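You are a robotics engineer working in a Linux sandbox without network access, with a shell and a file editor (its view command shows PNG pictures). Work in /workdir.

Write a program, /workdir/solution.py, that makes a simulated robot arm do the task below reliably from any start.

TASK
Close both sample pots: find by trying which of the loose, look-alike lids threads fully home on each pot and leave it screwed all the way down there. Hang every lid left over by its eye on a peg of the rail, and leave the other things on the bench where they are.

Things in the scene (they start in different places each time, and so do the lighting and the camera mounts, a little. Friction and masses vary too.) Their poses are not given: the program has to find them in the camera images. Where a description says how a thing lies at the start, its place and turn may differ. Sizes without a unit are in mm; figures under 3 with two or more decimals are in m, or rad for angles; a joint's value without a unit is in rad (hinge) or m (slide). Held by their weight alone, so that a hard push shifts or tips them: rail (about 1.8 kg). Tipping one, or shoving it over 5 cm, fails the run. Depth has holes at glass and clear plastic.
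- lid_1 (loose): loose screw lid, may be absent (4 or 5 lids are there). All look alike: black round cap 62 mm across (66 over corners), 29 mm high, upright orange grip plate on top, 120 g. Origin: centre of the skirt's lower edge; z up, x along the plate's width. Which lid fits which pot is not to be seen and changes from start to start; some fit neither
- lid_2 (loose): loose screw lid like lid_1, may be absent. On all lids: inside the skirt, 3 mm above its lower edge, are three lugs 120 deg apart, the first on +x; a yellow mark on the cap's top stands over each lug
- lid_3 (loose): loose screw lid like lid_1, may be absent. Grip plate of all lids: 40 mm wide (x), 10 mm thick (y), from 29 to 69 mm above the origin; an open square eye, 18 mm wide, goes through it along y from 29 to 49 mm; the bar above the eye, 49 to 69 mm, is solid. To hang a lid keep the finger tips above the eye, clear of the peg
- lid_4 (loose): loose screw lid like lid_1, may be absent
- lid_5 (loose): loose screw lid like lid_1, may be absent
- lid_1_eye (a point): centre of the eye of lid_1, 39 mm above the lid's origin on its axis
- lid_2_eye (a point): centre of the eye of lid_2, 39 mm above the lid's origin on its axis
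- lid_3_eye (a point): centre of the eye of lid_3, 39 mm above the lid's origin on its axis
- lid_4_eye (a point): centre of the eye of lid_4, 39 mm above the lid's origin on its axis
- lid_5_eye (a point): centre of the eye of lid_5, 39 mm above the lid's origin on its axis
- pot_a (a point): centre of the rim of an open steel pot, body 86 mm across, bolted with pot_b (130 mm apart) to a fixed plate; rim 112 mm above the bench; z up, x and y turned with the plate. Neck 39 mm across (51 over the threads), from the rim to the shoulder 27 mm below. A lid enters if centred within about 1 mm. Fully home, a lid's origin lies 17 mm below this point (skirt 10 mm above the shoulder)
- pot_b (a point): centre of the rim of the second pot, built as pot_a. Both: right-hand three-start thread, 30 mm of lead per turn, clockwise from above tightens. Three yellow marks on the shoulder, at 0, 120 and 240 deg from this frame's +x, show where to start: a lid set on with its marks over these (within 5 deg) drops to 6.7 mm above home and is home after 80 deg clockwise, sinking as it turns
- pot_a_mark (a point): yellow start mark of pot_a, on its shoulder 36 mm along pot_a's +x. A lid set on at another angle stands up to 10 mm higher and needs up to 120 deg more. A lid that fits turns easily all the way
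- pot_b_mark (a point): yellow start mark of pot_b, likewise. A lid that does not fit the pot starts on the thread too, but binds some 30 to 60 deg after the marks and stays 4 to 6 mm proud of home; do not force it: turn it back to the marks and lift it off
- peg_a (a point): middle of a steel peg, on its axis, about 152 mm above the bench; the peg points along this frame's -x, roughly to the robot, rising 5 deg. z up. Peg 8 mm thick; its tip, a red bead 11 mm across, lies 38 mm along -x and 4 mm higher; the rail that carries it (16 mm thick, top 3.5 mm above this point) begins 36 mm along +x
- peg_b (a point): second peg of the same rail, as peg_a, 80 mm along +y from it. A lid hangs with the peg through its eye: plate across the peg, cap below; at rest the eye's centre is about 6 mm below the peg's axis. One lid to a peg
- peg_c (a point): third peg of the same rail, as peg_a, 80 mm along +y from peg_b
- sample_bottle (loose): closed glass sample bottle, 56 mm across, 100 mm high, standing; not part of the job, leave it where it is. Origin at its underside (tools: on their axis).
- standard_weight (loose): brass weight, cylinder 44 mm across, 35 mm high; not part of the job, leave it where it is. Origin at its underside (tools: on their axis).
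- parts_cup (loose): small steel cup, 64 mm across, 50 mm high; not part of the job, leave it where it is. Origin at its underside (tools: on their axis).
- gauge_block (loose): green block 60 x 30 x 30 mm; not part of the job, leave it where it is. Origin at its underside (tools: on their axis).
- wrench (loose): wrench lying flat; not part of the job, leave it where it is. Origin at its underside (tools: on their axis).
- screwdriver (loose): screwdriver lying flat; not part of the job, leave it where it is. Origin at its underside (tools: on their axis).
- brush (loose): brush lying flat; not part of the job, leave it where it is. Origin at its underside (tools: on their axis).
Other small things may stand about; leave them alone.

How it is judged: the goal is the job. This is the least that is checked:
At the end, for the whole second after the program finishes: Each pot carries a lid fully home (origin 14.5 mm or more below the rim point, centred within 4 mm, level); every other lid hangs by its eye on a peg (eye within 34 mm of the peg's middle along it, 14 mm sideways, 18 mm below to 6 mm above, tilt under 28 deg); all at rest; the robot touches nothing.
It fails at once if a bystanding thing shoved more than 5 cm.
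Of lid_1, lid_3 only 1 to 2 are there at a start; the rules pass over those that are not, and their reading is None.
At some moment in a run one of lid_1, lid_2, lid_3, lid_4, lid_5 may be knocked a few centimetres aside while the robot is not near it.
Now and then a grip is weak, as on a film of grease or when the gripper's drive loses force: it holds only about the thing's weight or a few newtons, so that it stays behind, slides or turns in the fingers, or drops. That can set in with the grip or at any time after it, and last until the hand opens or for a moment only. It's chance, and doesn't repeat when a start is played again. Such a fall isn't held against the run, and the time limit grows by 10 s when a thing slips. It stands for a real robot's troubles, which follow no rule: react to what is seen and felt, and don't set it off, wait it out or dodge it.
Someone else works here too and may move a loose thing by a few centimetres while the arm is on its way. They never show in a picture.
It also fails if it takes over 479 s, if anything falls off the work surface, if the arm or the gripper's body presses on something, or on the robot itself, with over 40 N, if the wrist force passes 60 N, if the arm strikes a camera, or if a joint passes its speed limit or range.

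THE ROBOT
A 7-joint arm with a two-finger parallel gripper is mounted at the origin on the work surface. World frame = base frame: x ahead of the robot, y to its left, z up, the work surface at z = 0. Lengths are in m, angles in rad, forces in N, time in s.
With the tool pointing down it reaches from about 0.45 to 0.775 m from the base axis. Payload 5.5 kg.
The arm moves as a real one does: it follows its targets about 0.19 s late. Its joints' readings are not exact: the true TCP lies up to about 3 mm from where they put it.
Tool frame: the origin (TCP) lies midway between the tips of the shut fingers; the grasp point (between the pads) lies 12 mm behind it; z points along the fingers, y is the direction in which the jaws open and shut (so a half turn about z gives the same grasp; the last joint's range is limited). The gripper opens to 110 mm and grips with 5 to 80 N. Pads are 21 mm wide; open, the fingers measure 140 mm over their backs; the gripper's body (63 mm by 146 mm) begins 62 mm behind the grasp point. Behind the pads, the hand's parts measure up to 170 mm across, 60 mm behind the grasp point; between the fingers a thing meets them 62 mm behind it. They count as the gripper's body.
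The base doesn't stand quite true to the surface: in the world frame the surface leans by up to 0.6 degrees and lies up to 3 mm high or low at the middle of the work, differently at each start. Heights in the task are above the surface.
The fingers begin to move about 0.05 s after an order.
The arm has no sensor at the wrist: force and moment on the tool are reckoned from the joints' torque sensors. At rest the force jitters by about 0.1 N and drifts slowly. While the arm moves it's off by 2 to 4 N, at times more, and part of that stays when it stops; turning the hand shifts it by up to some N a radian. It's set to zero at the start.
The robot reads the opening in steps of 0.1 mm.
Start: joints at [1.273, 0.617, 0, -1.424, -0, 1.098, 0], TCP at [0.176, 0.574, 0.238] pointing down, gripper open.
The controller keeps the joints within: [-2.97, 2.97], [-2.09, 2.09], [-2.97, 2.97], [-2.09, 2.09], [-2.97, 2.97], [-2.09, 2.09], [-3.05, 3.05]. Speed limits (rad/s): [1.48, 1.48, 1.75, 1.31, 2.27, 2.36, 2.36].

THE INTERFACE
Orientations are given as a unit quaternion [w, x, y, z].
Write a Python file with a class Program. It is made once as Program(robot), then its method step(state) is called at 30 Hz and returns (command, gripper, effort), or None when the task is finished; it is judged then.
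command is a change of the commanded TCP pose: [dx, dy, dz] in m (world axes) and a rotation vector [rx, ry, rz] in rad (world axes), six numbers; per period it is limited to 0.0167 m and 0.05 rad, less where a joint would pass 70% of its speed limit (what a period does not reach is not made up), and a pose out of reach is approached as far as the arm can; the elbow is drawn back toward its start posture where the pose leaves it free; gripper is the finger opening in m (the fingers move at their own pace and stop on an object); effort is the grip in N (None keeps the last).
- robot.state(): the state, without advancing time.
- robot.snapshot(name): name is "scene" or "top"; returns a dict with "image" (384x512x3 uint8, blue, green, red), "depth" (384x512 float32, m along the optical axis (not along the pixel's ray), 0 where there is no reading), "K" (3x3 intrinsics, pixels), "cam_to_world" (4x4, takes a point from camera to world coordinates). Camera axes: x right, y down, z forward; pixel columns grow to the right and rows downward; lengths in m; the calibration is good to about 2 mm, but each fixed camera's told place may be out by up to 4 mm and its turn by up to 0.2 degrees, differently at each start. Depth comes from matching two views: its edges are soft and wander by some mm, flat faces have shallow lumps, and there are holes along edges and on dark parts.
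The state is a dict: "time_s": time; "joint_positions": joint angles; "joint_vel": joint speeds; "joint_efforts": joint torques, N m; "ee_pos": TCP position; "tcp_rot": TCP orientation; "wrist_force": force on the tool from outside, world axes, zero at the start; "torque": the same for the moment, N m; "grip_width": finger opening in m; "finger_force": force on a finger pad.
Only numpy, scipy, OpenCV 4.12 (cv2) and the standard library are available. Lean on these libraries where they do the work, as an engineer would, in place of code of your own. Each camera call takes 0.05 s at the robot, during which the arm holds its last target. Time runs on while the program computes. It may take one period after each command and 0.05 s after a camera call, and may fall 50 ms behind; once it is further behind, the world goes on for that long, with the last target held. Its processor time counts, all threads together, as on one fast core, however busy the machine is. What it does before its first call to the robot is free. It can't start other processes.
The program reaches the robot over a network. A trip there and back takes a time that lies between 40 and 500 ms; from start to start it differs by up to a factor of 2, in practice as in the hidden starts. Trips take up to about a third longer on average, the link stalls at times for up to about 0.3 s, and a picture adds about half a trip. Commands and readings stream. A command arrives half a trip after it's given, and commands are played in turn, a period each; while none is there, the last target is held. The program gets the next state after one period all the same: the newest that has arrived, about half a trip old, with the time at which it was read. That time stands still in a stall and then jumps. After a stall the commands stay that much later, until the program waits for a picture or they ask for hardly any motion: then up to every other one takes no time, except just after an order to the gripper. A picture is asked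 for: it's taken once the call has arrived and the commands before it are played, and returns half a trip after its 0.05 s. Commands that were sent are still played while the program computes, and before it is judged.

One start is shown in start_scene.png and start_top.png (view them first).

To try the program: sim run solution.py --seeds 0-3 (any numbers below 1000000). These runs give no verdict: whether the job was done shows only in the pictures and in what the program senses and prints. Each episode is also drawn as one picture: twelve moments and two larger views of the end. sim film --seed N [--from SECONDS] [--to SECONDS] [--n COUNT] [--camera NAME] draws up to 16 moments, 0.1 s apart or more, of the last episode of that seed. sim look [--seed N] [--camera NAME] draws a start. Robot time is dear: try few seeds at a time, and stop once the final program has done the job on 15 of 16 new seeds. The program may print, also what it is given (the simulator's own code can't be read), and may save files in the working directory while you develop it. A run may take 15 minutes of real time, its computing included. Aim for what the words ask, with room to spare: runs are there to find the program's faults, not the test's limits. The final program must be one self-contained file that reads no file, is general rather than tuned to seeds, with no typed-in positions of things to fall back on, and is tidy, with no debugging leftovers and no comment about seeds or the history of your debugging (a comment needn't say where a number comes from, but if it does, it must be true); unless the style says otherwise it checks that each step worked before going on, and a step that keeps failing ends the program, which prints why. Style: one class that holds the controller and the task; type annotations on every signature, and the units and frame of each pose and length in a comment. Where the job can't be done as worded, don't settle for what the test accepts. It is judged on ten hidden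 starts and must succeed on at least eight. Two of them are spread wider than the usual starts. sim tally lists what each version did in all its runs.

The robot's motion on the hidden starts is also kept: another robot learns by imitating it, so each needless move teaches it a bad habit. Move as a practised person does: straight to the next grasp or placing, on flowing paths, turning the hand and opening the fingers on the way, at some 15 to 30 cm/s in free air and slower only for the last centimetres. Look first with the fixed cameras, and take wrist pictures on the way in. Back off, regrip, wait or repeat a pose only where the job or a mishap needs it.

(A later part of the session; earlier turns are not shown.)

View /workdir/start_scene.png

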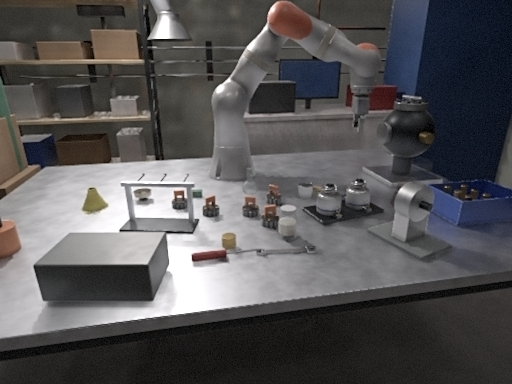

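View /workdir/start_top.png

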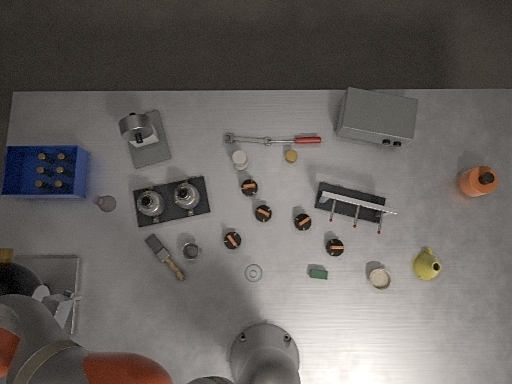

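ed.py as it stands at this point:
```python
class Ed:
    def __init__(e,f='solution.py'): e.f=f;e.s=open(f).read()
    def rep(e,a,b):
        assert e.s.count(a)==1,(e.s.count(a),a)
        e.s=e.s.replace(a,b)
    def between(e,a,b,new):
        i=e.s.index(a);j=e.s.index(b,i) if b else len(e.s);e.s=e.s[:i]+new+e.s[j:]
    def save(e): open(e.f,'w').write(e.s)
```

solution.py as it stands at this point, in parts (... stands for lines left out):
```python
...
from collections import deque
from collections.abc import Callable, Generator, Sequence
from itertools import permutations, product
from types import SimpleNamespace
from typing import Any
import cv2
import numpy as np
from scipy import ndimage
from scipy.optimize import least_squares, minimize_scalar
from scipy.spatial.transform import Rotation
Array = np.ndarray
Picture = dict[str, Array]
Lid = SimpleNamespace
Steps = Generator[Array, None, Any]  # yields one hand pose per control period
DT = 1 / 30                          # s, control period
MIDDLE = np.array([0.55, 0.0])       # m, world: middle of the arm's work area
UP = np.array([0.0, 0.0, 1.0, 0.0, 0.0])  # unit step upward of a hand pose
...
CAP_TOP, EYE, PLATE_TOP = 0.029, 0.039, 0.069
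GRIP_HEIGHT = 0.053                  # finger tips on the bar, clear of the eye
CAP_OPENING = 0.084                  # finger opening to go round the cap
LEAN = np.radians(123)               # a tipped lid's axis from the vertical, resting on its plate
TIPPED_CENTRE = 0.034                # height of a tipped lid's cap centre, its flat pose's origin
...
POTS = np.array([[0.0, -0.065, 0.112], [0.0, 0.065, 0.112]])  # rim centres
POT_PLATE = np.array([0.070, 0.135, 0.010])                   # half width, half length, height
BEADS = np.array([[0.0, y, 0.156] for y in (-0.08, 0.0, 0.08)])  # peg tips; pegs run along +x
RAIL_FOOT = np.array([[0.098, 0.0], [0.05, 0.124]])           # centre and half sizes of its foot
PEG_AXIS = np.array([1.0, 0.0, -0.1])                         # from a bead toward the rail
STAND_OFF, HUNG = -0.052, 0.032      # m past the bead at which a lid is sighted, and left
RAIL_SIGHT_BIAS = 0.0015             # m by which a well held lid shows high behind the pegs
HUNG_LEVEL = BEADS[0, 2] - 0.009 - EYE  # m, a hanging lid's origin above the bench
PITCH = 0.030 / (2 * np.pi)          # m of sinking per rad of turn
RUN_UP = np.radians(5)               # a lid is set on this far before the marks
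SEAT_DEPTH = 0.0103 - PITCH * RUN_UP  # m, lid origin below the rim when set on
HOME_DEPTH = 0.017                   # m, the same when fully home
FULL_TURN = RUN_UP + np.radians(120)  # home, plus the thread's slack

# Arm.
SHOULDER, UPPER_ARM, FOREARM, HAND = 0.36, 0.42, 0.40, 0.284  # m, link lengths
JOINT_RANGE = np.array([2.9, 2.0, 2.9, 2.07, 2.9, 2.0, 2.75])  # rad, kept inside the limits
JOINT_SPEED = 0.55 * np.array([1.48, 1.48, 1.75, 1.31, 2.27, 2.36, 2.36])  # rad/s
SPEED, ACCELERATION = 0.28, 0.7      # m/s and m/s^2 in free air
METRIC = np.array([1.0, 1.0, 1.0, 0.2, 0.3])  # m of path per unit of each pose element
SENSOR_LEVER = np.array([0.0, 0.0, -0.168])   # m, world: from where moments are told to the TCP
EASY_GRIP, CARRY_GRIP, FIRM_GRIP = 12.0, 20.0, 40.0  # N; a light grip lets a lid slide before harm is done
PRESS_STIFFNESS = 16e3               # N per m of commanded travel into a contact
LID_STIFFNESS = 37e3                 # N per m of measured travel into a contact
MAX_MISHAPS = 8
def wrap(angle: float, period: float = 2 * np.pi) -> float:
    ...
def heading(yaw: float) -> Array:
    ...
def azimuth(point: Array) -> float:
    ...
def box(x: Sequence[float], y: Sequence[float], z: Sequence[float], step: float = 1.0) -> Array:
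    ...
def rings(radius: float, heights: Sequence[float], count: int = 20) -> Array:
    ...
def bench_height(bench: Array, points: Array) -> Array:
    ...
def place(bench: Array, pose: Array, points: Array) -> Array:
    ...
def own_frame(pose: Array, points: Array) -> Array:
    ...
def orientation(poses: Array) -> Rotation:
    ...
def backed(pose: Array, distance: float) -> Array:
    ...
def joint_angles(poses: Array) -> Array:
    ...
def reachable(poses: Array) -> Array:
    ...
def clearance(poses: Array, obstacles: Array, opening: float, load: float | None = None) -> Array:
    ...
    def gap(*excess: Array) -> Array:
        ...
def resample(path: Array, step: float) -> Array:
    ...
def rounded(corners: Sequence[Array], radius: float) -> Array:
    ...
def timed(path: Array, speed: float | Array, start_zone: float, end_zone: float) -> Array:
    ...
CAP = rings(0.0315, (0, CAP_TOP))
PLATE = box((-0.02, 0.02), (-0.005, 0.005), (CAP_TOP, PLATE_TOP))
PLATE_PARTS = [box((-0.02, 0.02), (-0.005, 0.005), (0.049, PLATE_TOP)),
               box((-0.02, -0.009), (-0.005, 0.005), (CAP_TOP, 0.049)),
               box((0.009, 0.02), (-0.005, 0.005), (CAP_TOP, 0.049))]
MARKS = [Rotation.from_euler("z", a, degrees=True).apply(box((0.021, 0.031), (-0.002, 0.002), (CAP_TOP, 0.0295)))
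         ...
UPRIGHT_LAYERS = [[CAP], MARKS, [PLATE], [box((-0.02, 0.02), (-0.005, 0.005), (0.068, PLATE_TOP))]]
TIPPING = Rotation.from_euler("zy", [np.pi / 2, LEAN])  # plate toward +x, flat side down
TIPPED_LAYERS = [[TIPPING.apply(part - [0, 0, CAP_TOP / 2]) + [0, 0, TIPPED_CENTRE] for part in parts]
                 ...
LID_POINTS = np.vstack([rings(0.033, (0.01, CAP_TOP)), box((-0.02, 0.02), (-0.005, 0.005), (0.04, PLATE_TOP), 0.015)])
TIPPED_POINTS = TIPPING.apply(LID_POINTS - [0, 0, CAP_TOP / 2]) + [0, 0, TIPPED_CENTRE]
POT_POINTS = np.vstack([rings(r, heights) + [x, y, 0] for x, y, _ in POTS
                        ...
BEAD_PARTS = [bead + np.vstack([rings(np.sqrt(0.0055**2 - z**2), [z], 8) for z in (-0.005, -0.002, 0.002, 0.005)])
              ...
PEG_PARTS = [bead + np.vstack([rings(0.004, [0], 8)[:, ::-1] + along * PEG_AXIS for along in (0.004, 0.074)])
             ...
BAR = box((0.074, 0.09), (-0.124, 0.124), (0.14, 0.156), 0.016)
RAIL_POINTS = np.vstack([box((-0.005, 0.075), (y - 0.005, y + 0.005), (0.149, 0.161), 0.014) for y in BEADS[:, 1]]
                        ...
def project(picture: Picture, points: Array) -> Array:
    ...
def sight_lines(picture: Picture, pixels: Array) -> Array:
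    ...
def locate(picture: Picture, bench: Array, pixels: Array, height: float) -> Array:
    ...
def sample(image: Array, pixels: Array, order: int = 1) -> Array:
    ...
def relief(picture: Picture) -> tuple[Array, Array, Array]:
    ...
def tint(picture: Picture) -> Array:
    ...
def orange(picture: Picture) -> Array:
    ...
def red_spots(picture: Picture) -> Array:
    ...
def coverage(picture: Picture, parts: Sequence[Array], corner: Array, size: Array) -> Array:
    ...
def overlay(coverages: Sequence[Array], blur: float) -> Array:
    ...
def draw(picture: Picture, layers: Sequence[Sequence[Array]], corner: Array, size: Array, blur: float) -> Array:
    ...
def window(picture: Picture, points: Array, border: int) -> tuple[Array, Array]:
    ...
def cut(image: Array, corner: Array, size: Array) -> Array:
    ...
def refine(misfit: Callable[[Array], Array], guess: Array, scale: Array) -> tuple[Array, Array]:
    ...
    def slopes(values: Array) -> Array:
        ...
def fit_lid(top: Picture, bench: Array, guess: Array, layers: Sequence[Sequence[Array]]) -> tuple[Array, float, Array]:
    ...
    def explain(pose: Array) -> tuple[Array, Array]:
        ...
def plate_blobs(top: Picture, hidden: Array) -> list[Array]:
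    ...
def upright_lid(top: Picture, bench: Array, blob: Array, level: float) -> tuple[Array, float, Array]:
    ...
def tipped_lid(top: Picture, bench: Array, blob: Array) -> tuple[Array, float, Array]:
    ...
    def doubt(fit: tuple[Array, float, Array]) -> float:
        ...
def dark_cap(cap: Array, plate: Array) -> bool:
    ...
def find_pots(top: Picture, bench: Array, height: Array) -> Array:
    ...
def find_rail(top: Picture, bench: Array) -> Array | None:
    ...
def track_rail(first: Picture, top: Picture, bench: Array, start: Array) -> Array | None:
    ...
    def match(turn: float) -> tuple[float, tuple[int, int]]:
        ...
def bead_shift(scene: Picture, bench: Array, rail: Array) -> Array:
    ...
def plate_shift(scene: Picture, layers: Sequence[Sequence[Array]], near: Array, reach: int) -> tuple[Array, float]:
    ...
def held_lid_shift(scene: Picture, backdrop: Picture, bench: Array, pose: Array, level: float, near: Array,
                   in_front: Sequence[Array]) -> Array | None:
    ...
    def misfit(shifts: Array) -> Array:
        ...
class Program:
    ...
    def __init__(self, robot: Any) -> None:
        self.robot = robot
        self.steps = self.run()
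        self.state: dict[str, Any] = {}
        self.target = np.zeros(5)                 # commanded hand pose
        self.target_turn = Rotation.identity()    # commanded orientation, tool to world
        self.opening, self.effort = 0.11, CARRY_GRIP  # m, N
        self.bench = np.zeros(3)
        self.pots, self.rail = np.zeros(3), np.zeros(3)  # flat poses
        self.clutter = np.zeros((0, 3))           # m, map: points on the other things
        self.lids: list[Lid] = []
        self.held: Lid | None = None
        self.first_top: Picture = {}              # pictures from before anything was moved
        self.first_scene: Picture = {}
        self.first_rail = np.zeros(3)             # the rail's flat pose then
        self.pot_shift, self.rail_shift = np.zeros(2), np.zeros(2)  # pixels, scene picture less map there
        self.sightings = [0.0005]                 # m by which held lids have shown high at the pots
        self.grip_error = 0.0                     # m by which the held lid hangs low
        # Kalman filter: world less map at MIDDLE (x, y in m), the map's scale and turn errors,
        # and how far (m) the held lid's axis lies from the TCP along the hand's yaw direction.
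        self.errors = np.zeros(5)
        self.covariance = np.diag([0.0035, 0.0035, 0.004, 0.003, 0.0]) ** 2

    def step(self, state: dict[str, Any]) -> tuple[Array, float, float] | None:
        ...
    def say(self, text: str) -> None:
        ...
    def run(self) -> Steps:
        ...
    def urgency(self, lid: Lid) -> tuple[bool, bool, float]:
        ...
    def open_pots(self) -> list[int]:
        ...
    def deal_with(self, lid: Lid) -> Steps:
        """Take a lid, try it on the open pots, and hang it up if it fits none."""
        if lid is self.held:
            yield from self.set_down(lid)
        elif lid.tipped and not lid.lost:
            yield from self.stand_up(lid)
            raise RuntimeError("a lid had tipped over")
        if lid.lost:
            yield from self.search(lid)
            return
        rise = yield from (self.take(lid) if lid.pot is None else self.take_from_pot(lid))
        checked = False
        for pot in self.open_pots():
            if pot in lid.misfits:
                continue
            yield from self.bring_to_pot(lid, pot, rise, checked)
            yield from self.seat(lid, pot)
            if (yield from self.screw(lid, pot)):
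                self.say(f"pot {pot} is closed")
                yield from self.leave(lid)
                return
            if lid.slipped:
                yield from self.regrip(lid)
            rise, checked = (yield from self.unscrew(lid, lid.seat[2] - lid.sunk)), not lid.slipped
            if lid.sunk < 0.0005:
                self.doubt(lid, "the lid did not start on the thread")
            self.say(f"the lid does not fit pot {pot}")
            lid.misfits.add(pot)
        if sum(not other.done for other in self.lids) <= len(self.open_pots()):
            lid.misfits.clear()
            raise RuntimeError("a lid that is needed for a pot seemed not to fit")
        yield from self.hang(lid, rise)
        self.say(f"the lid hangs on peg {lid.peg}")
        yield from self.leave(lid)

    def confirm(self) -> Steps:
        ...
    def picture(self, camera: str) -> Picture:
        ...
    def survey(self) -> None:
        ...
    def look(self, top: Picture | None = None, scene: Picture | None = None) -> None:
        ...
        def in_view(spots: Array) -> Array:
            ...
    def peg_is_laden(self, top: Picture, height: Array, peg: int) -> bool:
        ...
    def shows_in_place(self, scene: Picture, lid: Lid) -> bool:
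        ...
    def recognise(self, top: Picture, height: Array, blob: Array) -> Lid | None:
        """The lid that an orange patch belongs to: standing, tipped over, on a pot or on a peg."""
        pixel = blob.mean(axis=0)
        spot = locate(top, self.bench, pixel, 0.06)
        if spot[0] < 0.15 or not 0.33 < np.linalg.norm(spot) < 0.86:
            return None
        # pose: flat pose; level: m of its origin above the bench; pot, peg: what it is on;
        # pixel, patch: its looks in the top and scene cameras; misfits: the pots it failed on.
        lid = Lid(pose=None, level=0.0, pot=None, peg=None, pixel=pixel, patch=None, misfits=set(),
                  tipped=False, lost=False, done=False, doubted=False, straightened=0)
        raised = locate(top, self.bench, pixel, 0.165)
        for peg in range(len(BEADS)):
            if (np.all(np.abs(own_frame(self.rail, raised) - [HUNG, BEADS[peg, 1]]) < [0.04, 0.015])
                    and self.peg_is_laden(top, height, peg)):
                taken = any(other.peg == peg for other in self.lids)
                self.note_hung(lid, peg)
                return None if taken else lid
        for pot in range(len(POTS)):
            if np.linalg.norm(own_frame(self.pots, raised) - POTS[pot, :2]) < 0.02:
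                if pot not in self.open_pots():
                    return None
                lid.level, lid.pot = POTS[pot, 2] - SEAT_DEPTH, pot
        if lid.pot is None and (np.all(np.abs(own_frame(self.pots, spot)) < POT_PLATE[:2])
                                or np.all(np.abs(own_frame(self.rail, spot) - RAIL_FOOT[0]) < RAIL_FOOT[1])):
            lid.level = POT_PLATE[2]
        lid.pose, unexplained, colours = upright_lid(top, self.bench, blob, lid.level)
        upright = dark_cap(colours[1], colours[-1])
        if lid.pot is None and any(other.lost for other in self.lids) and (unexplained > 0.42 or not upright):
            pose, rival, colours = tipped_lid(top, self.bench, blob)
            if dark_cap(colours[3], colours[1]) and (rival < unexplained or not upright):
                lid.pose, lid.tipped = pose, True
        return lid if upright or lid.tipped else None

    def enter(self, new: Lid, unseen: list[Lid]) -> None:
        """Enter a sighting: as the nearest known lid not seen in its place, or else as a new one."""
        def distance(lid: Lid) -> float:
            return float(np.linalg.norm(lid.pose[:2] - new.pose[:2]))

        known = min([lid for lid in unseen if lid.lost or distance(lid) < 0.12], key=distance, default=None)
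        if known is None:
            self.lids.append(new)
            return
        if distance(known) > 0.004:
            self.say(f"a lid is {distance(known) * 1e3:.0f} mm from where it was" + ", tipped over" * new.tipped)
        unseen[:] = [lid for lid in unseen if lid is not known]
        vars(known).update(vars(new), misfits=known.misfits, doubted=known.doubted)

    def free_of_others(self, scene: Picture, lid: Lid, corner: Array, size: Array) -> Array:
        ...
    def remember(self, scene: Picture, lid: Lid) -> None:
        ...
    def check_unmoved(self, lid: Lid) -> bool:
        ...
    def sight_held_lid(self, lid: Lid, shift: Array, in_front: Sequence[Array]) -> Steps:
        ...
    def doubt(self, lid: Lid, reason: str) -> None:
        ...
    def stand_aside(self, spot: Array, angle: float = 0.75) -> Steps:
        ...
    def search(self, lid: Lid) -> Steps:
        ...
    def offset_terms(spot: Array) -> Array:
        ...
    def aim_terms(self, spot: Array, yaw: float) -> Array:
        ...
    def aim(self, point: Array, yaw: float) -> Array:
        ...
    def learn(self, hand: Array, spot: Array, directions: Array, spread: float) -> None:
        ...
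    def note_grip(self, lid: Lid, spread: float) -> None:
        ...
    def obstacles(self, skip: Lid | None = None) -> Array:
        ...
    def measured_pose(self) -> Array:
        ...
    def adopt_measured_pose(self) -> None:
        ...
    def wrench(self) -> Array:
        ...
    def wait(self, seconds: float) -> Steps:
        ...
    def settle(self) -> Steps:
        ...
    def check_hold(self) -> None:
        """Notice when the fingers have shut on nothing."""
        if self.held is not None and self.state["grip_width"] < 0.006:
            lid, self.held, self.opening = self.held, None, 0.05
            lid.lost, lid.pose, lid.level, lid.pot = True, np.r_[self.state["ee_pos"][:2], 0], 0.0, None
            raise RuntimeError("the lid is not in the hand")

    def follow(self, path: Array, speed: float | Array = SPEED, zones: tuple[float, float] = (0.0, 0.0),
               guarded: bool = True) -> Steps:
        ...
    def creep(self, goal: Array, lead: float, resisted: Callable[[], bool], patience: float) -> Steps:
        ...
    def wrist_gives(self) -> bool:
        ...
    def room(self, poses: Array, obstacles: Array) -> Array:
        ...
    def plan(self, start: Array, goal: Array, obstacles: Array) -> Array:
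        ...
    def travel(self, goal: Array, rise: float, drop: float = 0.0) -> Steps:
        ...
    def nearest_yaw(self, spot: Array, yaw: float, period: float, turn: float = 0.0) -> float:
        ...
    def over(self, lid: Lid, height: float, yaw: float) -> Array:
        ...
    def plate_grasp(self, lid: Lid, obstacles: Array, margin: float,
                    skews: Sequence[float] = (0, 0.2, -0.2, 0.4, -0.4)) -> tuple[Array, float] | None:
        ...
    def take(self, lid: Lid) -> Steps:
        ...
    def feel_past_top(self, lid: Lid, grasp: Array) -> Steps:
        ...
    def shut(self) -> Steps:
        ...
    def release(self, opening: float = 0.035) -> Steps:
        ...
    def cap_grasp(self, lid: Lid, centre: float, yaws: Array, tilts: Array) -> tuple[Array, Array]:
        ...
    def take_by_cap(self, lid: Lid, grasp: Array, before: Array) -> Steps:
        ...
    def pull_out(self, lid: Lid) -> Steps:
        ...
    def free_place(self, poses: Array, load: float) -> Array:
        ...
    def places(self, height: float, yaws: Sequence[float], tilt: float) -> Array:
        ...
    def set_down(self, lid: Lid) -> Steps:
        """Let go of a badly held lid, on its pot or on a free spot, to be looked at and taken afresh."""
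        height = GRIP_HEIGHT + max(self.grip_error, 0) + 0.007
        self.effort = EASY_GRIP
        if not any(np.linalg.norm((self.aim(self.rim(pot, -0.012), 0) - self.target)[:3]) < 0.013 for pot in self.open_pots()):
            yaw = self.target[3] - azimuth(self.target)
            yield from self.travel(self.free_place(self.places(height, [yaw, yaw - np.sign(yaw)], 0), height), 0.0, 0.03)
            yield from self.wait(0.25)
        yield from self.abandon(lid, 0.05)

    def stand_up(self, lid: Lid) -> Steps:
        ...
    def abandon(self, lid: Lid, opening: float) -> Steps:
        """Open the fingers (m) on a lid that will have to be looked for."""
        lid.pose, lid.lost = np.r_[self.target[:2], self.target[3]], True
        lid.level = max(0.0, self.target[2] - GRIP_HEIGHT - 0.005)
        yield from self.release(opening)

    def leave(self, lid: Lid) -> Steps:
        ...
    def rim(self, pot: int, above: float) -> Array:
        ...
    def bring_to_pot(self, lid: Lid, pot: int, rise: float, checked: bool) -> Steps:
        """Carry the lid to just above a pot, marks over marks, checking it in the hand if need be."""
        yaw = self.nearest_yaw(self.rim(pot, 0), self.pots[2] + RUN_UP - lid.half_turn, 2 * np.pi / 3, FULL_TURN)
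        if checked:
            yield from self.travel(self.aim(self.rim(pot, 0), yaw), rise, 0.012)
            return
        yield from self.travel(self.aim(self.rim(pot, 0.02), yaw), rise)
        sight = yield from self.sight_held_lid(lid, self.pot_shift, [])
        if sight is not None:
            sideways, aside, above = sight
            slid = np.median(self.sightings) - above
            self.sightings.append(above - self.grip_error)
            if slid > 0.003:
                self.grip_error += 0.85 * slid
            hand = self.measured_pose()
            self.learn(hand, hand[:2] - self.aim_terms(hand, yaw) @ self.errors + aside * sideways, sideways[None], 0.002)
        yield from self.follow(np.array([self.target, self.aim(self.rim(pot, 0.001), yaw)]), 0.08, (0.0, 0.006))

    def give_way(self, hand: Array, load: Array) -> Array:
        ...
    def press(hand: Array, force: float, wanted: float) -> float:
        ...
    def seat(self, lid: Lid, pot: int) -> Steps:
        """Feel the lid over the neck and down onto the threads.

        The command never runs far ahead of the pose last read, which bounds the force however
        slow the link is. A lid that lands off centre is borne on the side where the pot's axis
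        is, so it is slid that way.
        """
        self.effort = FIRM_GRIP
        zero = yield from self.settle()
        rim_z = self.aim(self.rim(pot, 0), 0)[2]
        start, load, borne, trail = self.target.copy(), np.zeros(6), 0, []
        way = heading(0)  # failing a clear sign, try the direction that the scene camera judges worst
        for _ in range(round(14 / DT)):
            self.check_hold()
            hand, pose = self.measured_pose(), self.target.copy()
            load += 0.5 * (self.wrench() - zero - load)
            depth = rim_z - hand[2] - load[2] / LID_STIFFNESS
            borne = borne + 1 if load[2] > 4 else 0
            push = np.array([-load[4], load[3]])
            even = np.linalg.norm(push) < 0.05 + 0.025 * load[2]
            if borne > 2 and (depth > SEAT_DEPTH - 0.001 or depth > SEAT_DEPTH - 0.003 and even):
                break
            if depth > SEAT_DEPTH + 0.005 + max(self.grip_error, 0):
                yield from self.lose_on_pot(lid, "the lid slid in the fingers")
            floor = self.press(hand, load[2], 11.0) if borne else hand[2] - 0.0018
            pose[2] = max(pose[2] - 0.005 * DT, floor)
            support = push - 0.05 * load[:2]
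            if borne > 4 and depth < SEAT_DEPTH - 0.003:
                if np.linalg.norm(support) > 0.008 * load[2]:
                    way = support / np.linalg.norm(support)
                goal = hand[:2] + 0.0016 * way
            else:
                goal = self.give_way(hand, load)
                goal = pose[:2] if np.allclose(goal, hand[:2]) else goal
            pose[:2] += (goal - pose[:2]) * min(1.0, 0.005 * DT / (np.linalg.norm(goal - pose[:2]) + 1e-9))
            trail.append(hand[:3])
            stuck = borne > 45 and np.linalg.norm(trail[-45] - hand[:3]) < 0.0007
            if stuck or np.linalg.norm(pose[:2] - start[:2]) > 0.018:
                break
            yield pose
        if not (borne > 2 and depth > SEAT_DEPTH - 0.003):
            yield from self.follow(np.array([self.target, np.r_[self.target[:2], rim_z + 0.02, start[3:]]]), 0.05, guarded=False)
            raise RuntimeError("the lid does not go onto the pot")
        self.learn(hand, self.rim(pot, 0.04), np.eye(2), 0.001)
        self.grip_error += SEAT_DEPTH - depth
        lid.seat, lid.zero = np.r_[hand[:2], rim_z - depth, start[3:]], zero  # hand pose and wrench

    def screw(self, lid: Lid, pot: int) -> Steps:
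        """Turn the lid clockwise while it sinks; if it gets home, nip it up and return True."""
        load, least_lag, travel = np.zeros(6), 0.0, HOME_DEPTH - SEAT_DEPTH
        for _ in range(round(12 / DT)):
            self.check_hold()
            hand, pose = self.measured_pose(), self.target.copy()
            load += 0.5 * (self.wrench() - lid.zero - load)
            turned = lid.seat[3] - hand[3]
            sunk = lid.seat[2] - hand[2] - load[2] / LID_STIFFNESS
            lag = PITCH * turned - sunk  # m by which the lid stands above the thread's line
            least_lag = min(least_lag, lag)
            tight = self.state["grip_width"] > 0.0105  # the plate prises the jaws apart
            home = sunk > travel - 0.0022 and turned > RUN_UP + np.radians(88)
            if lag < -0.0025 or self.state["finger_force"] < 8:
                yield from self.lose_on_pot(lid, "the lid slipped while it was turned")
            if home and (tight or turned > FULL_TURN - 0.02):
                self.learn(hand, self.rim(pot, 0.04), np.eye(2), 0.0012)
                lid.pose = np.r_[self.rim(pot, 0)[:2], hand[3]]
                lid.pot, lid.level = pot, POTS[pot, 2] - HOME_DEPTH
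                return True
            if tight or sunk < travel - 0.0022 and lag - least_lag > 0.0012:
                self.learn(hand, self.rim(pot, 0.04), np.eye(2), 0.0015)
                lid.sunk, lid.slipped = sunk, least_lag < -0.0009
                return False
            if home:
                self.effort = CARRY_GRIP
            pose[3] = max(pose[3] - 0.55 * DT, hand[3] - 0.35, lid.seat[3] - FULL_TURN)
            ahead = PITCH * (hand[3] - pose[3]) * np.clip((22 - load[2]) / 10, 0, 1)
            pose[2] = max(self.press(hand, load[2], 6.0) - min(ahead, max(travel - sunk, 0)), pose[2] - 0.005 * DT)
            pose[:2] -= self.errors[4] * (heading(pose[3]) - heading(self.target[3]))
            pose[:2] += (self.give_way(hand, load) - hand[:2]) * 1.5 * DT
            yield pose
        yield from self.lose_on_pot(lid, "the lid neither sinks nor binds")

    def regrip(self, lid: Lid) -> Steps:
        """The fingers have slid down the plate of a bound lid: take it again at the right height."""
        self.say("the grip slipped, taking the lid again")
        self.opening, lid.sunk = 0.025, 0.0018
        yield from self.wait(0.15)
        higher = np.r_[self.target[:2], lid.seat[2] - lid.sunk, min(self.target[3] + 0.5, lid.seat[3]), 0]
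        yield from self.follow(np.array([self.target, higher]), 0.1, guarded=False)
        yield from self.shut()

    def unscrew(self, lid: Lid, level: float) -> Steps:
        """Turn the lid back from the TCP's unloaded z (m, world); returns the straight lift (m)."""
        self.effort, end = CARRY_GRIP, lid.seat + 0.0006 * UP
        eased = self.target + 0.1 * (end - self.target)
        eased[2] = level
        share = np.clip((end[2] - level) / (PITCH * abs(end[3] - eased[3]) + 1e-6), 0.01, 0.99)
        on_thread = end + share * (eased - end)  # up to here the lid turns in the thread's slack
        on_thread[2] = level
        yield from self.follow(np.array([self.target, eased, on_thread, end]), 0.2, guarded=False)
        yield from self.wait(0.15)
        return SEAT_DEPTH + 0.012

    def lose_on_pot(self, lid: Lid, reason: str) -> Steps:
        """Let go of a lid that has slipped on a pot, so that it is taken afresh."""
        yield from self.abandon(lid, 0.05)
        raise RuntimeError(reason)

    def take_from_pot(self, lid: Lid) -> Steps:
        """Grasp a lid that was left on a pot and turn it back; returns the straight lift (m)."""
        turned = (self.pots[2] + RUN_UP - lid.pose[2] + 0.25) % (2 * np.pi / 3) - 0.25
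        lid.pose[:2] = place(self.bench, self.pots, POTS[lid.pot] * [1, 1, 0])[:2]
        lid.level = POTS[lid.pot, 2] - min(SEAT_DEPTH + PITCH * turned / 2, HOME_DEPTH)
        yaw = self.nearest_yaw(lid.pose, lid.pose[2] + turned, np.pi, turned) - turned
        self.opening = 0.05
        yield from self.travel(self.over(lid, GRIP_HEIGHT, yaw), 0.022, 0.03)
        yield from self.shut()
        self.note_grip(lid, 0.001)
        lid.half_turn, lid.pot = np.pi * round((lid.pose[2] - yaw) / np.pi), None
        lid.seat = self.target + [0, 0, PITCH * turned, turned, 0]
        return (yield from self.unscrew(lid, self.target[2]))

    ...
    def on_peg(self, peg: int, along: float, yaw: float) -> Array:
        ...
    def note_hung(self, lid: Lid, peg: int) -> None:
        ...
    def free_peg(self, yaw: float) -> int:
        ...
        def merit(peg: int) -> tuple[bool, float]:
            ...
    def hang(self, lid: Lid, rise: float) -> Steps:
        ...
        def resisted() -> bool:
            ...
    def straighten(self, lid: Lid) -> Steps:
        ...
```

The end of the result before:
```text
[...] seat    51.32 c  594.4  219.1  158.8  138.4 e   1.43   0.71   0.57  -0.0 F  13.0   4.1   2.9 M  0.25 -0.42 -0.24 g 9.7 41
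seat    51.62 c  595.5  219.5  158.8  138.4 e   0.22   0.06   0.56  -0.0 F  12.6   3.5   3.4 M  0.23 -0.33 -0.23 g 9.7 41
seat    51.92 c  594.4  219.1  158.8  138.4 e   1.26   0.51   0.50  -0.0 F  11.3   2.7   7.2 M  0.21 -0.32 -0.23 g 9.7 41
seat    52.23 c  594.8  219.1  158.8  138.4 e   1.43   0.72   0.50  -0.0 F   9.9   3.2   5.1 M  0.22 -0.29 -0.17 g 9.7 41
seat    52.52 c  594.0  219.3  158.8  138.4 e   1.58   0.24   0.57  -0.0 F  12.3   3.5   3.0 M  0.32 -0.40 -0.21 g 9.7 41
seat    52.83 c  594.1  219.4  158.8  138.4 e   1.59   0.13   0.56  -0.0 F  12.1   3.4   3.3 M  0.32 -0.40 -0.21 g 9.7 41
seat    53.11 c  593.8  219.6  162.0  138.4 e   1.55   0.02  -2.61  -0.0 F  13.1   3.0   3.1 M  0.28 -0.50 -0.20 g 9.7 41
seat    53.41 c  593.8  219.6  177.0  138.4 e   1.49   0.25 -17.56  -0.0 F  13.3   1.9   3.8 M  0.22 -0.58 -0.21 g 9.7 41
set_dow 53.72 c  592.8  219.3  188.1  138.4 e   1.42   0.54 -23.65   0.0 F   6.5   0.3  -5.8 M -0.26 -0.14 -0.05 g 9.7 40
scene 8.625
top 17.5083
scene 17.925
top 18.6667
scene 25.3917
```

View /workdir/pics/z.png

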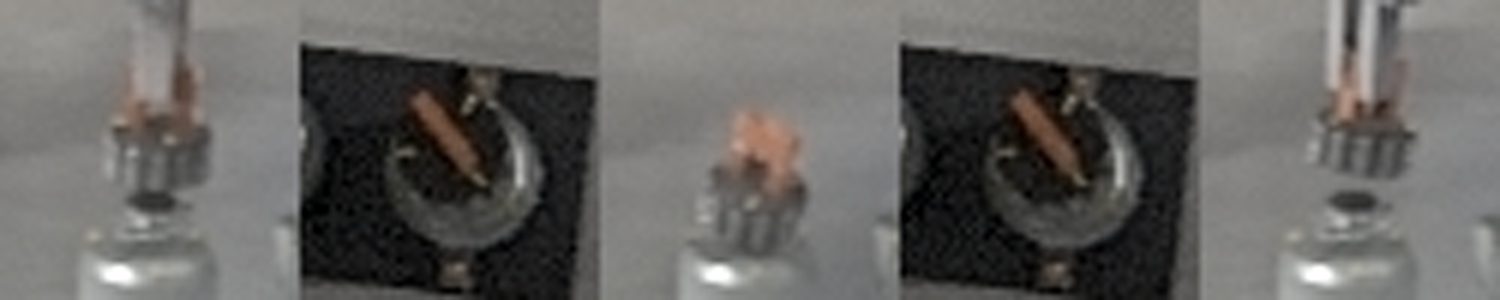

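```bash
cd /workdir && cat > p9.py <<'E'
from ed import Ed
e=Ed()
e.between('''        rise = yield from (self.take(lid) if''','''        if sum(not other.done''','''        rise = yield from (self.take(lid) if lid.pot is None else self.take_from_pot(lid))
        checked = False
        for pot in self.open_pots():
            if pot in lid.misfits:
                continue
            yield from self.bring_to_pot(lid, pot, rise, checked)
            yield from self.seat(lid, pot)
            if (yield from self.screw(lid, pot)):
                self.say(f"pot {pot} is closed")
                yield from self.leave(lid)
                return
            level = lid.seat[2] - (MISFIT_SINK if lid.slipped else lid.sunk)
            if lid.slipped:
                yield from self.regrip(np.r_[self.target[:2], level, min(self.target[3] + 0.5, lid.seat[3]), 0])
            rise, checked = (yield from self.unscrew(lid, level)), not lid.slipped
            if lid.sunk < 0.0004:
                raise RuntimeError("the lid did not start on the thread")
            if lid.turned > MISFIT_TURN:
                self.doubt(lid, "the lid bound too late for a misfit and too early for home")
            self.say(f"the lid does not fit pot {pot}")
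            lid.misfits.add(pot)
''')
e.rep('''FULL_TURN = RUN_UP + np.radians(120)  # home, plus the thread's slack
''','''FULL_TURN = RUN_UP + np.radians(120)  # home, plus the thread's slack
HOME_TURN = RUN_UP + np.radians(97)   # a lid that fits turns at least this far
MISFIT_TURN = RUN_UP + np.radians(76)  # a lid that does not fit binds before this
MISFIT_SINK = 0.0018                 # m, about how far such a lid sinks
''')
e.rep("turned > RUN_UP + np.radians(88)","turned > HOME_TURN")
e.rep("lid.sunk, lid.slipped = sunk, least_lag < -0.0009","lid.sunk, lid.turned, lid.slipped = sunk, turned, least_lag < -0.0009")
e.between('''    def regrip(self''','''    def unscrew(''','''    def regrip(self, grasp: Array) -> Steps:
        """The fingers have slid down the plate of a lid on a pot: take it again at this hand pose."""
        self.say("the grip slipped, taking the lid again")
        self.opening = 0.025
        yield from self.wait(0.15)
        yield from self.follow(np.array([self.target, grasp]), 0.1, guarded=False)
        yield from self.shut()

''')
e.rep('''                yield from self.lose_on_pot(lid, "the lid slid in the fingers")
''','''                self.grip_error = 0.0  # the fingers slid on past the seat; the turning will show if the lid is on it
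                lid.seat, lid.zero = np.r_[start[:2], self.aim(self.rim(pot, -SEAT_DEPTH), 0)[2], start[3:]], zero
                yield from self.regrip(lid.seat)
                self.effort = FIRM_GRIP
                yield from self.wait(0.9)
                return
''')
e.rep('''            if stuck or np.linalg.norm(pose[:2] - start[:2]) > 0.018:
''','''            caught = np.linalg.norm(load[:2]) > 7 + abs(load[2])  # more than friction: it is round the neck
            if stuck or caught or np.linalg.norm(pose[:2] - start[:2]) > 0.018:
''')
e.rep('''        self.sightings = [0.0005]                 # m by which held lids have shown high at the pots
''','''        self.sightings: list[float] = []          # m by which well held lids have shown high at the pots
''')
e.rep('''            slid = np.median(self.sightings) - above
            self.sightings.append(above - self.grip_error)
            if slid > 0.003:
''','''            slid = np.median(self.sightings or [0.0005]) - above
            lid.sighted = above - self.grip_error
            if slid > 0.0026:
''')
e.rep('''        self.grip_error += SEAT_DEPTH - depth
''','''        self.grip_error += SEAT_DEPTH - depth
        if lid.sighted is not None:
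            self.sightings.append(lid.sighted + self.grip_error)
''')
e.rep('''        if checked:
            yield from self.travel(self.aim(self.rim(pot, 0)''','''        lid.sighted = None
        if checked:
            yield from self.travel(self.aim(self.rim(pot, 0)''')
e.between('''        """Let go of a badly held lid, on its pot''','''        yield from self.abandon(lid, 0.05)

    def stand_up''','''        """Put a badly held lid on a free spot, to be looked at and taken afresh."""
        height, yaw = GRIP_HEIGHT + max(self.grip_error, 0) + 0.007, self.target[3] - azimuth(self.target)
        self.effort = EASY_GRIP
        spot = self.free_place(self.places(height, [yaw, yaw - np.sign(yaw)], 0), height)
        yield from self.travel(spot, 0.025, 0.03)
        yield from self.wait(0.25)
''')
e.rep("lid.pose, lid.lost = np.r_[self.target[:2], self.target[3]], True","lid.pose, lid.lost = np.r_[self.target[:2], self.target[3] + lid.half_turn], True")
e.rep('''lid.lost, lid.pose, lid.level, lid.pot = True, np.r_[self.state["ee_pos"][:2], 0], 0.0, None''','''lid.lost, lid.level, lid.pot = True, 0.0, None
            lid.pose = self.measured_pose()[[0, 1, 3]] + [0, 0, lid.half_turn]''')
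e.rep('''        unseen[:] = [lid for lid in unseen if lid is not known]
''','''        if new.pot is not None:  # the marks show poorly there, so go by the yaw it was left at
            turn = wrap(new.pose[2] - known.pose[2], np.pi)
            off_centre = np.linalg.norm(own_frame(self.pots, new.pose) - POTS[new.pot, :2])
            new.pose[2], new.cocked = known.pose[2] + turn, abs(turn) > 0.5 or off_centre > 0.007
        unseen[:] = [lid for lid in unseen if lid is not known]
''')
e.rep("doubted=False, straightened=0)","doubted=False, cocked=False, straightened=0, half_turn=0.0)")
e.rep('''        return (yield from self.unscrew(lid, self.target[2]))
''','''        rise = yield from self.unscrew(lid, self.target[2])
        if lid.cocked:
            raise RuntimeError("the lid had shifted on the pot")
        return rise
''')
e.save()
E
python3 p9.py; grep -n "lose_on_pot" solution.py
```

```text
1384:                yield from self.lose_on_pot(lid, "the lid slipped while it was turned")
1402:        yield from self.lose_on_pot(lid, "the lid neither sinks nor binds")
1424:    def lose_on_pot(self, lid: Lid, reason: str) -> Steps:
```

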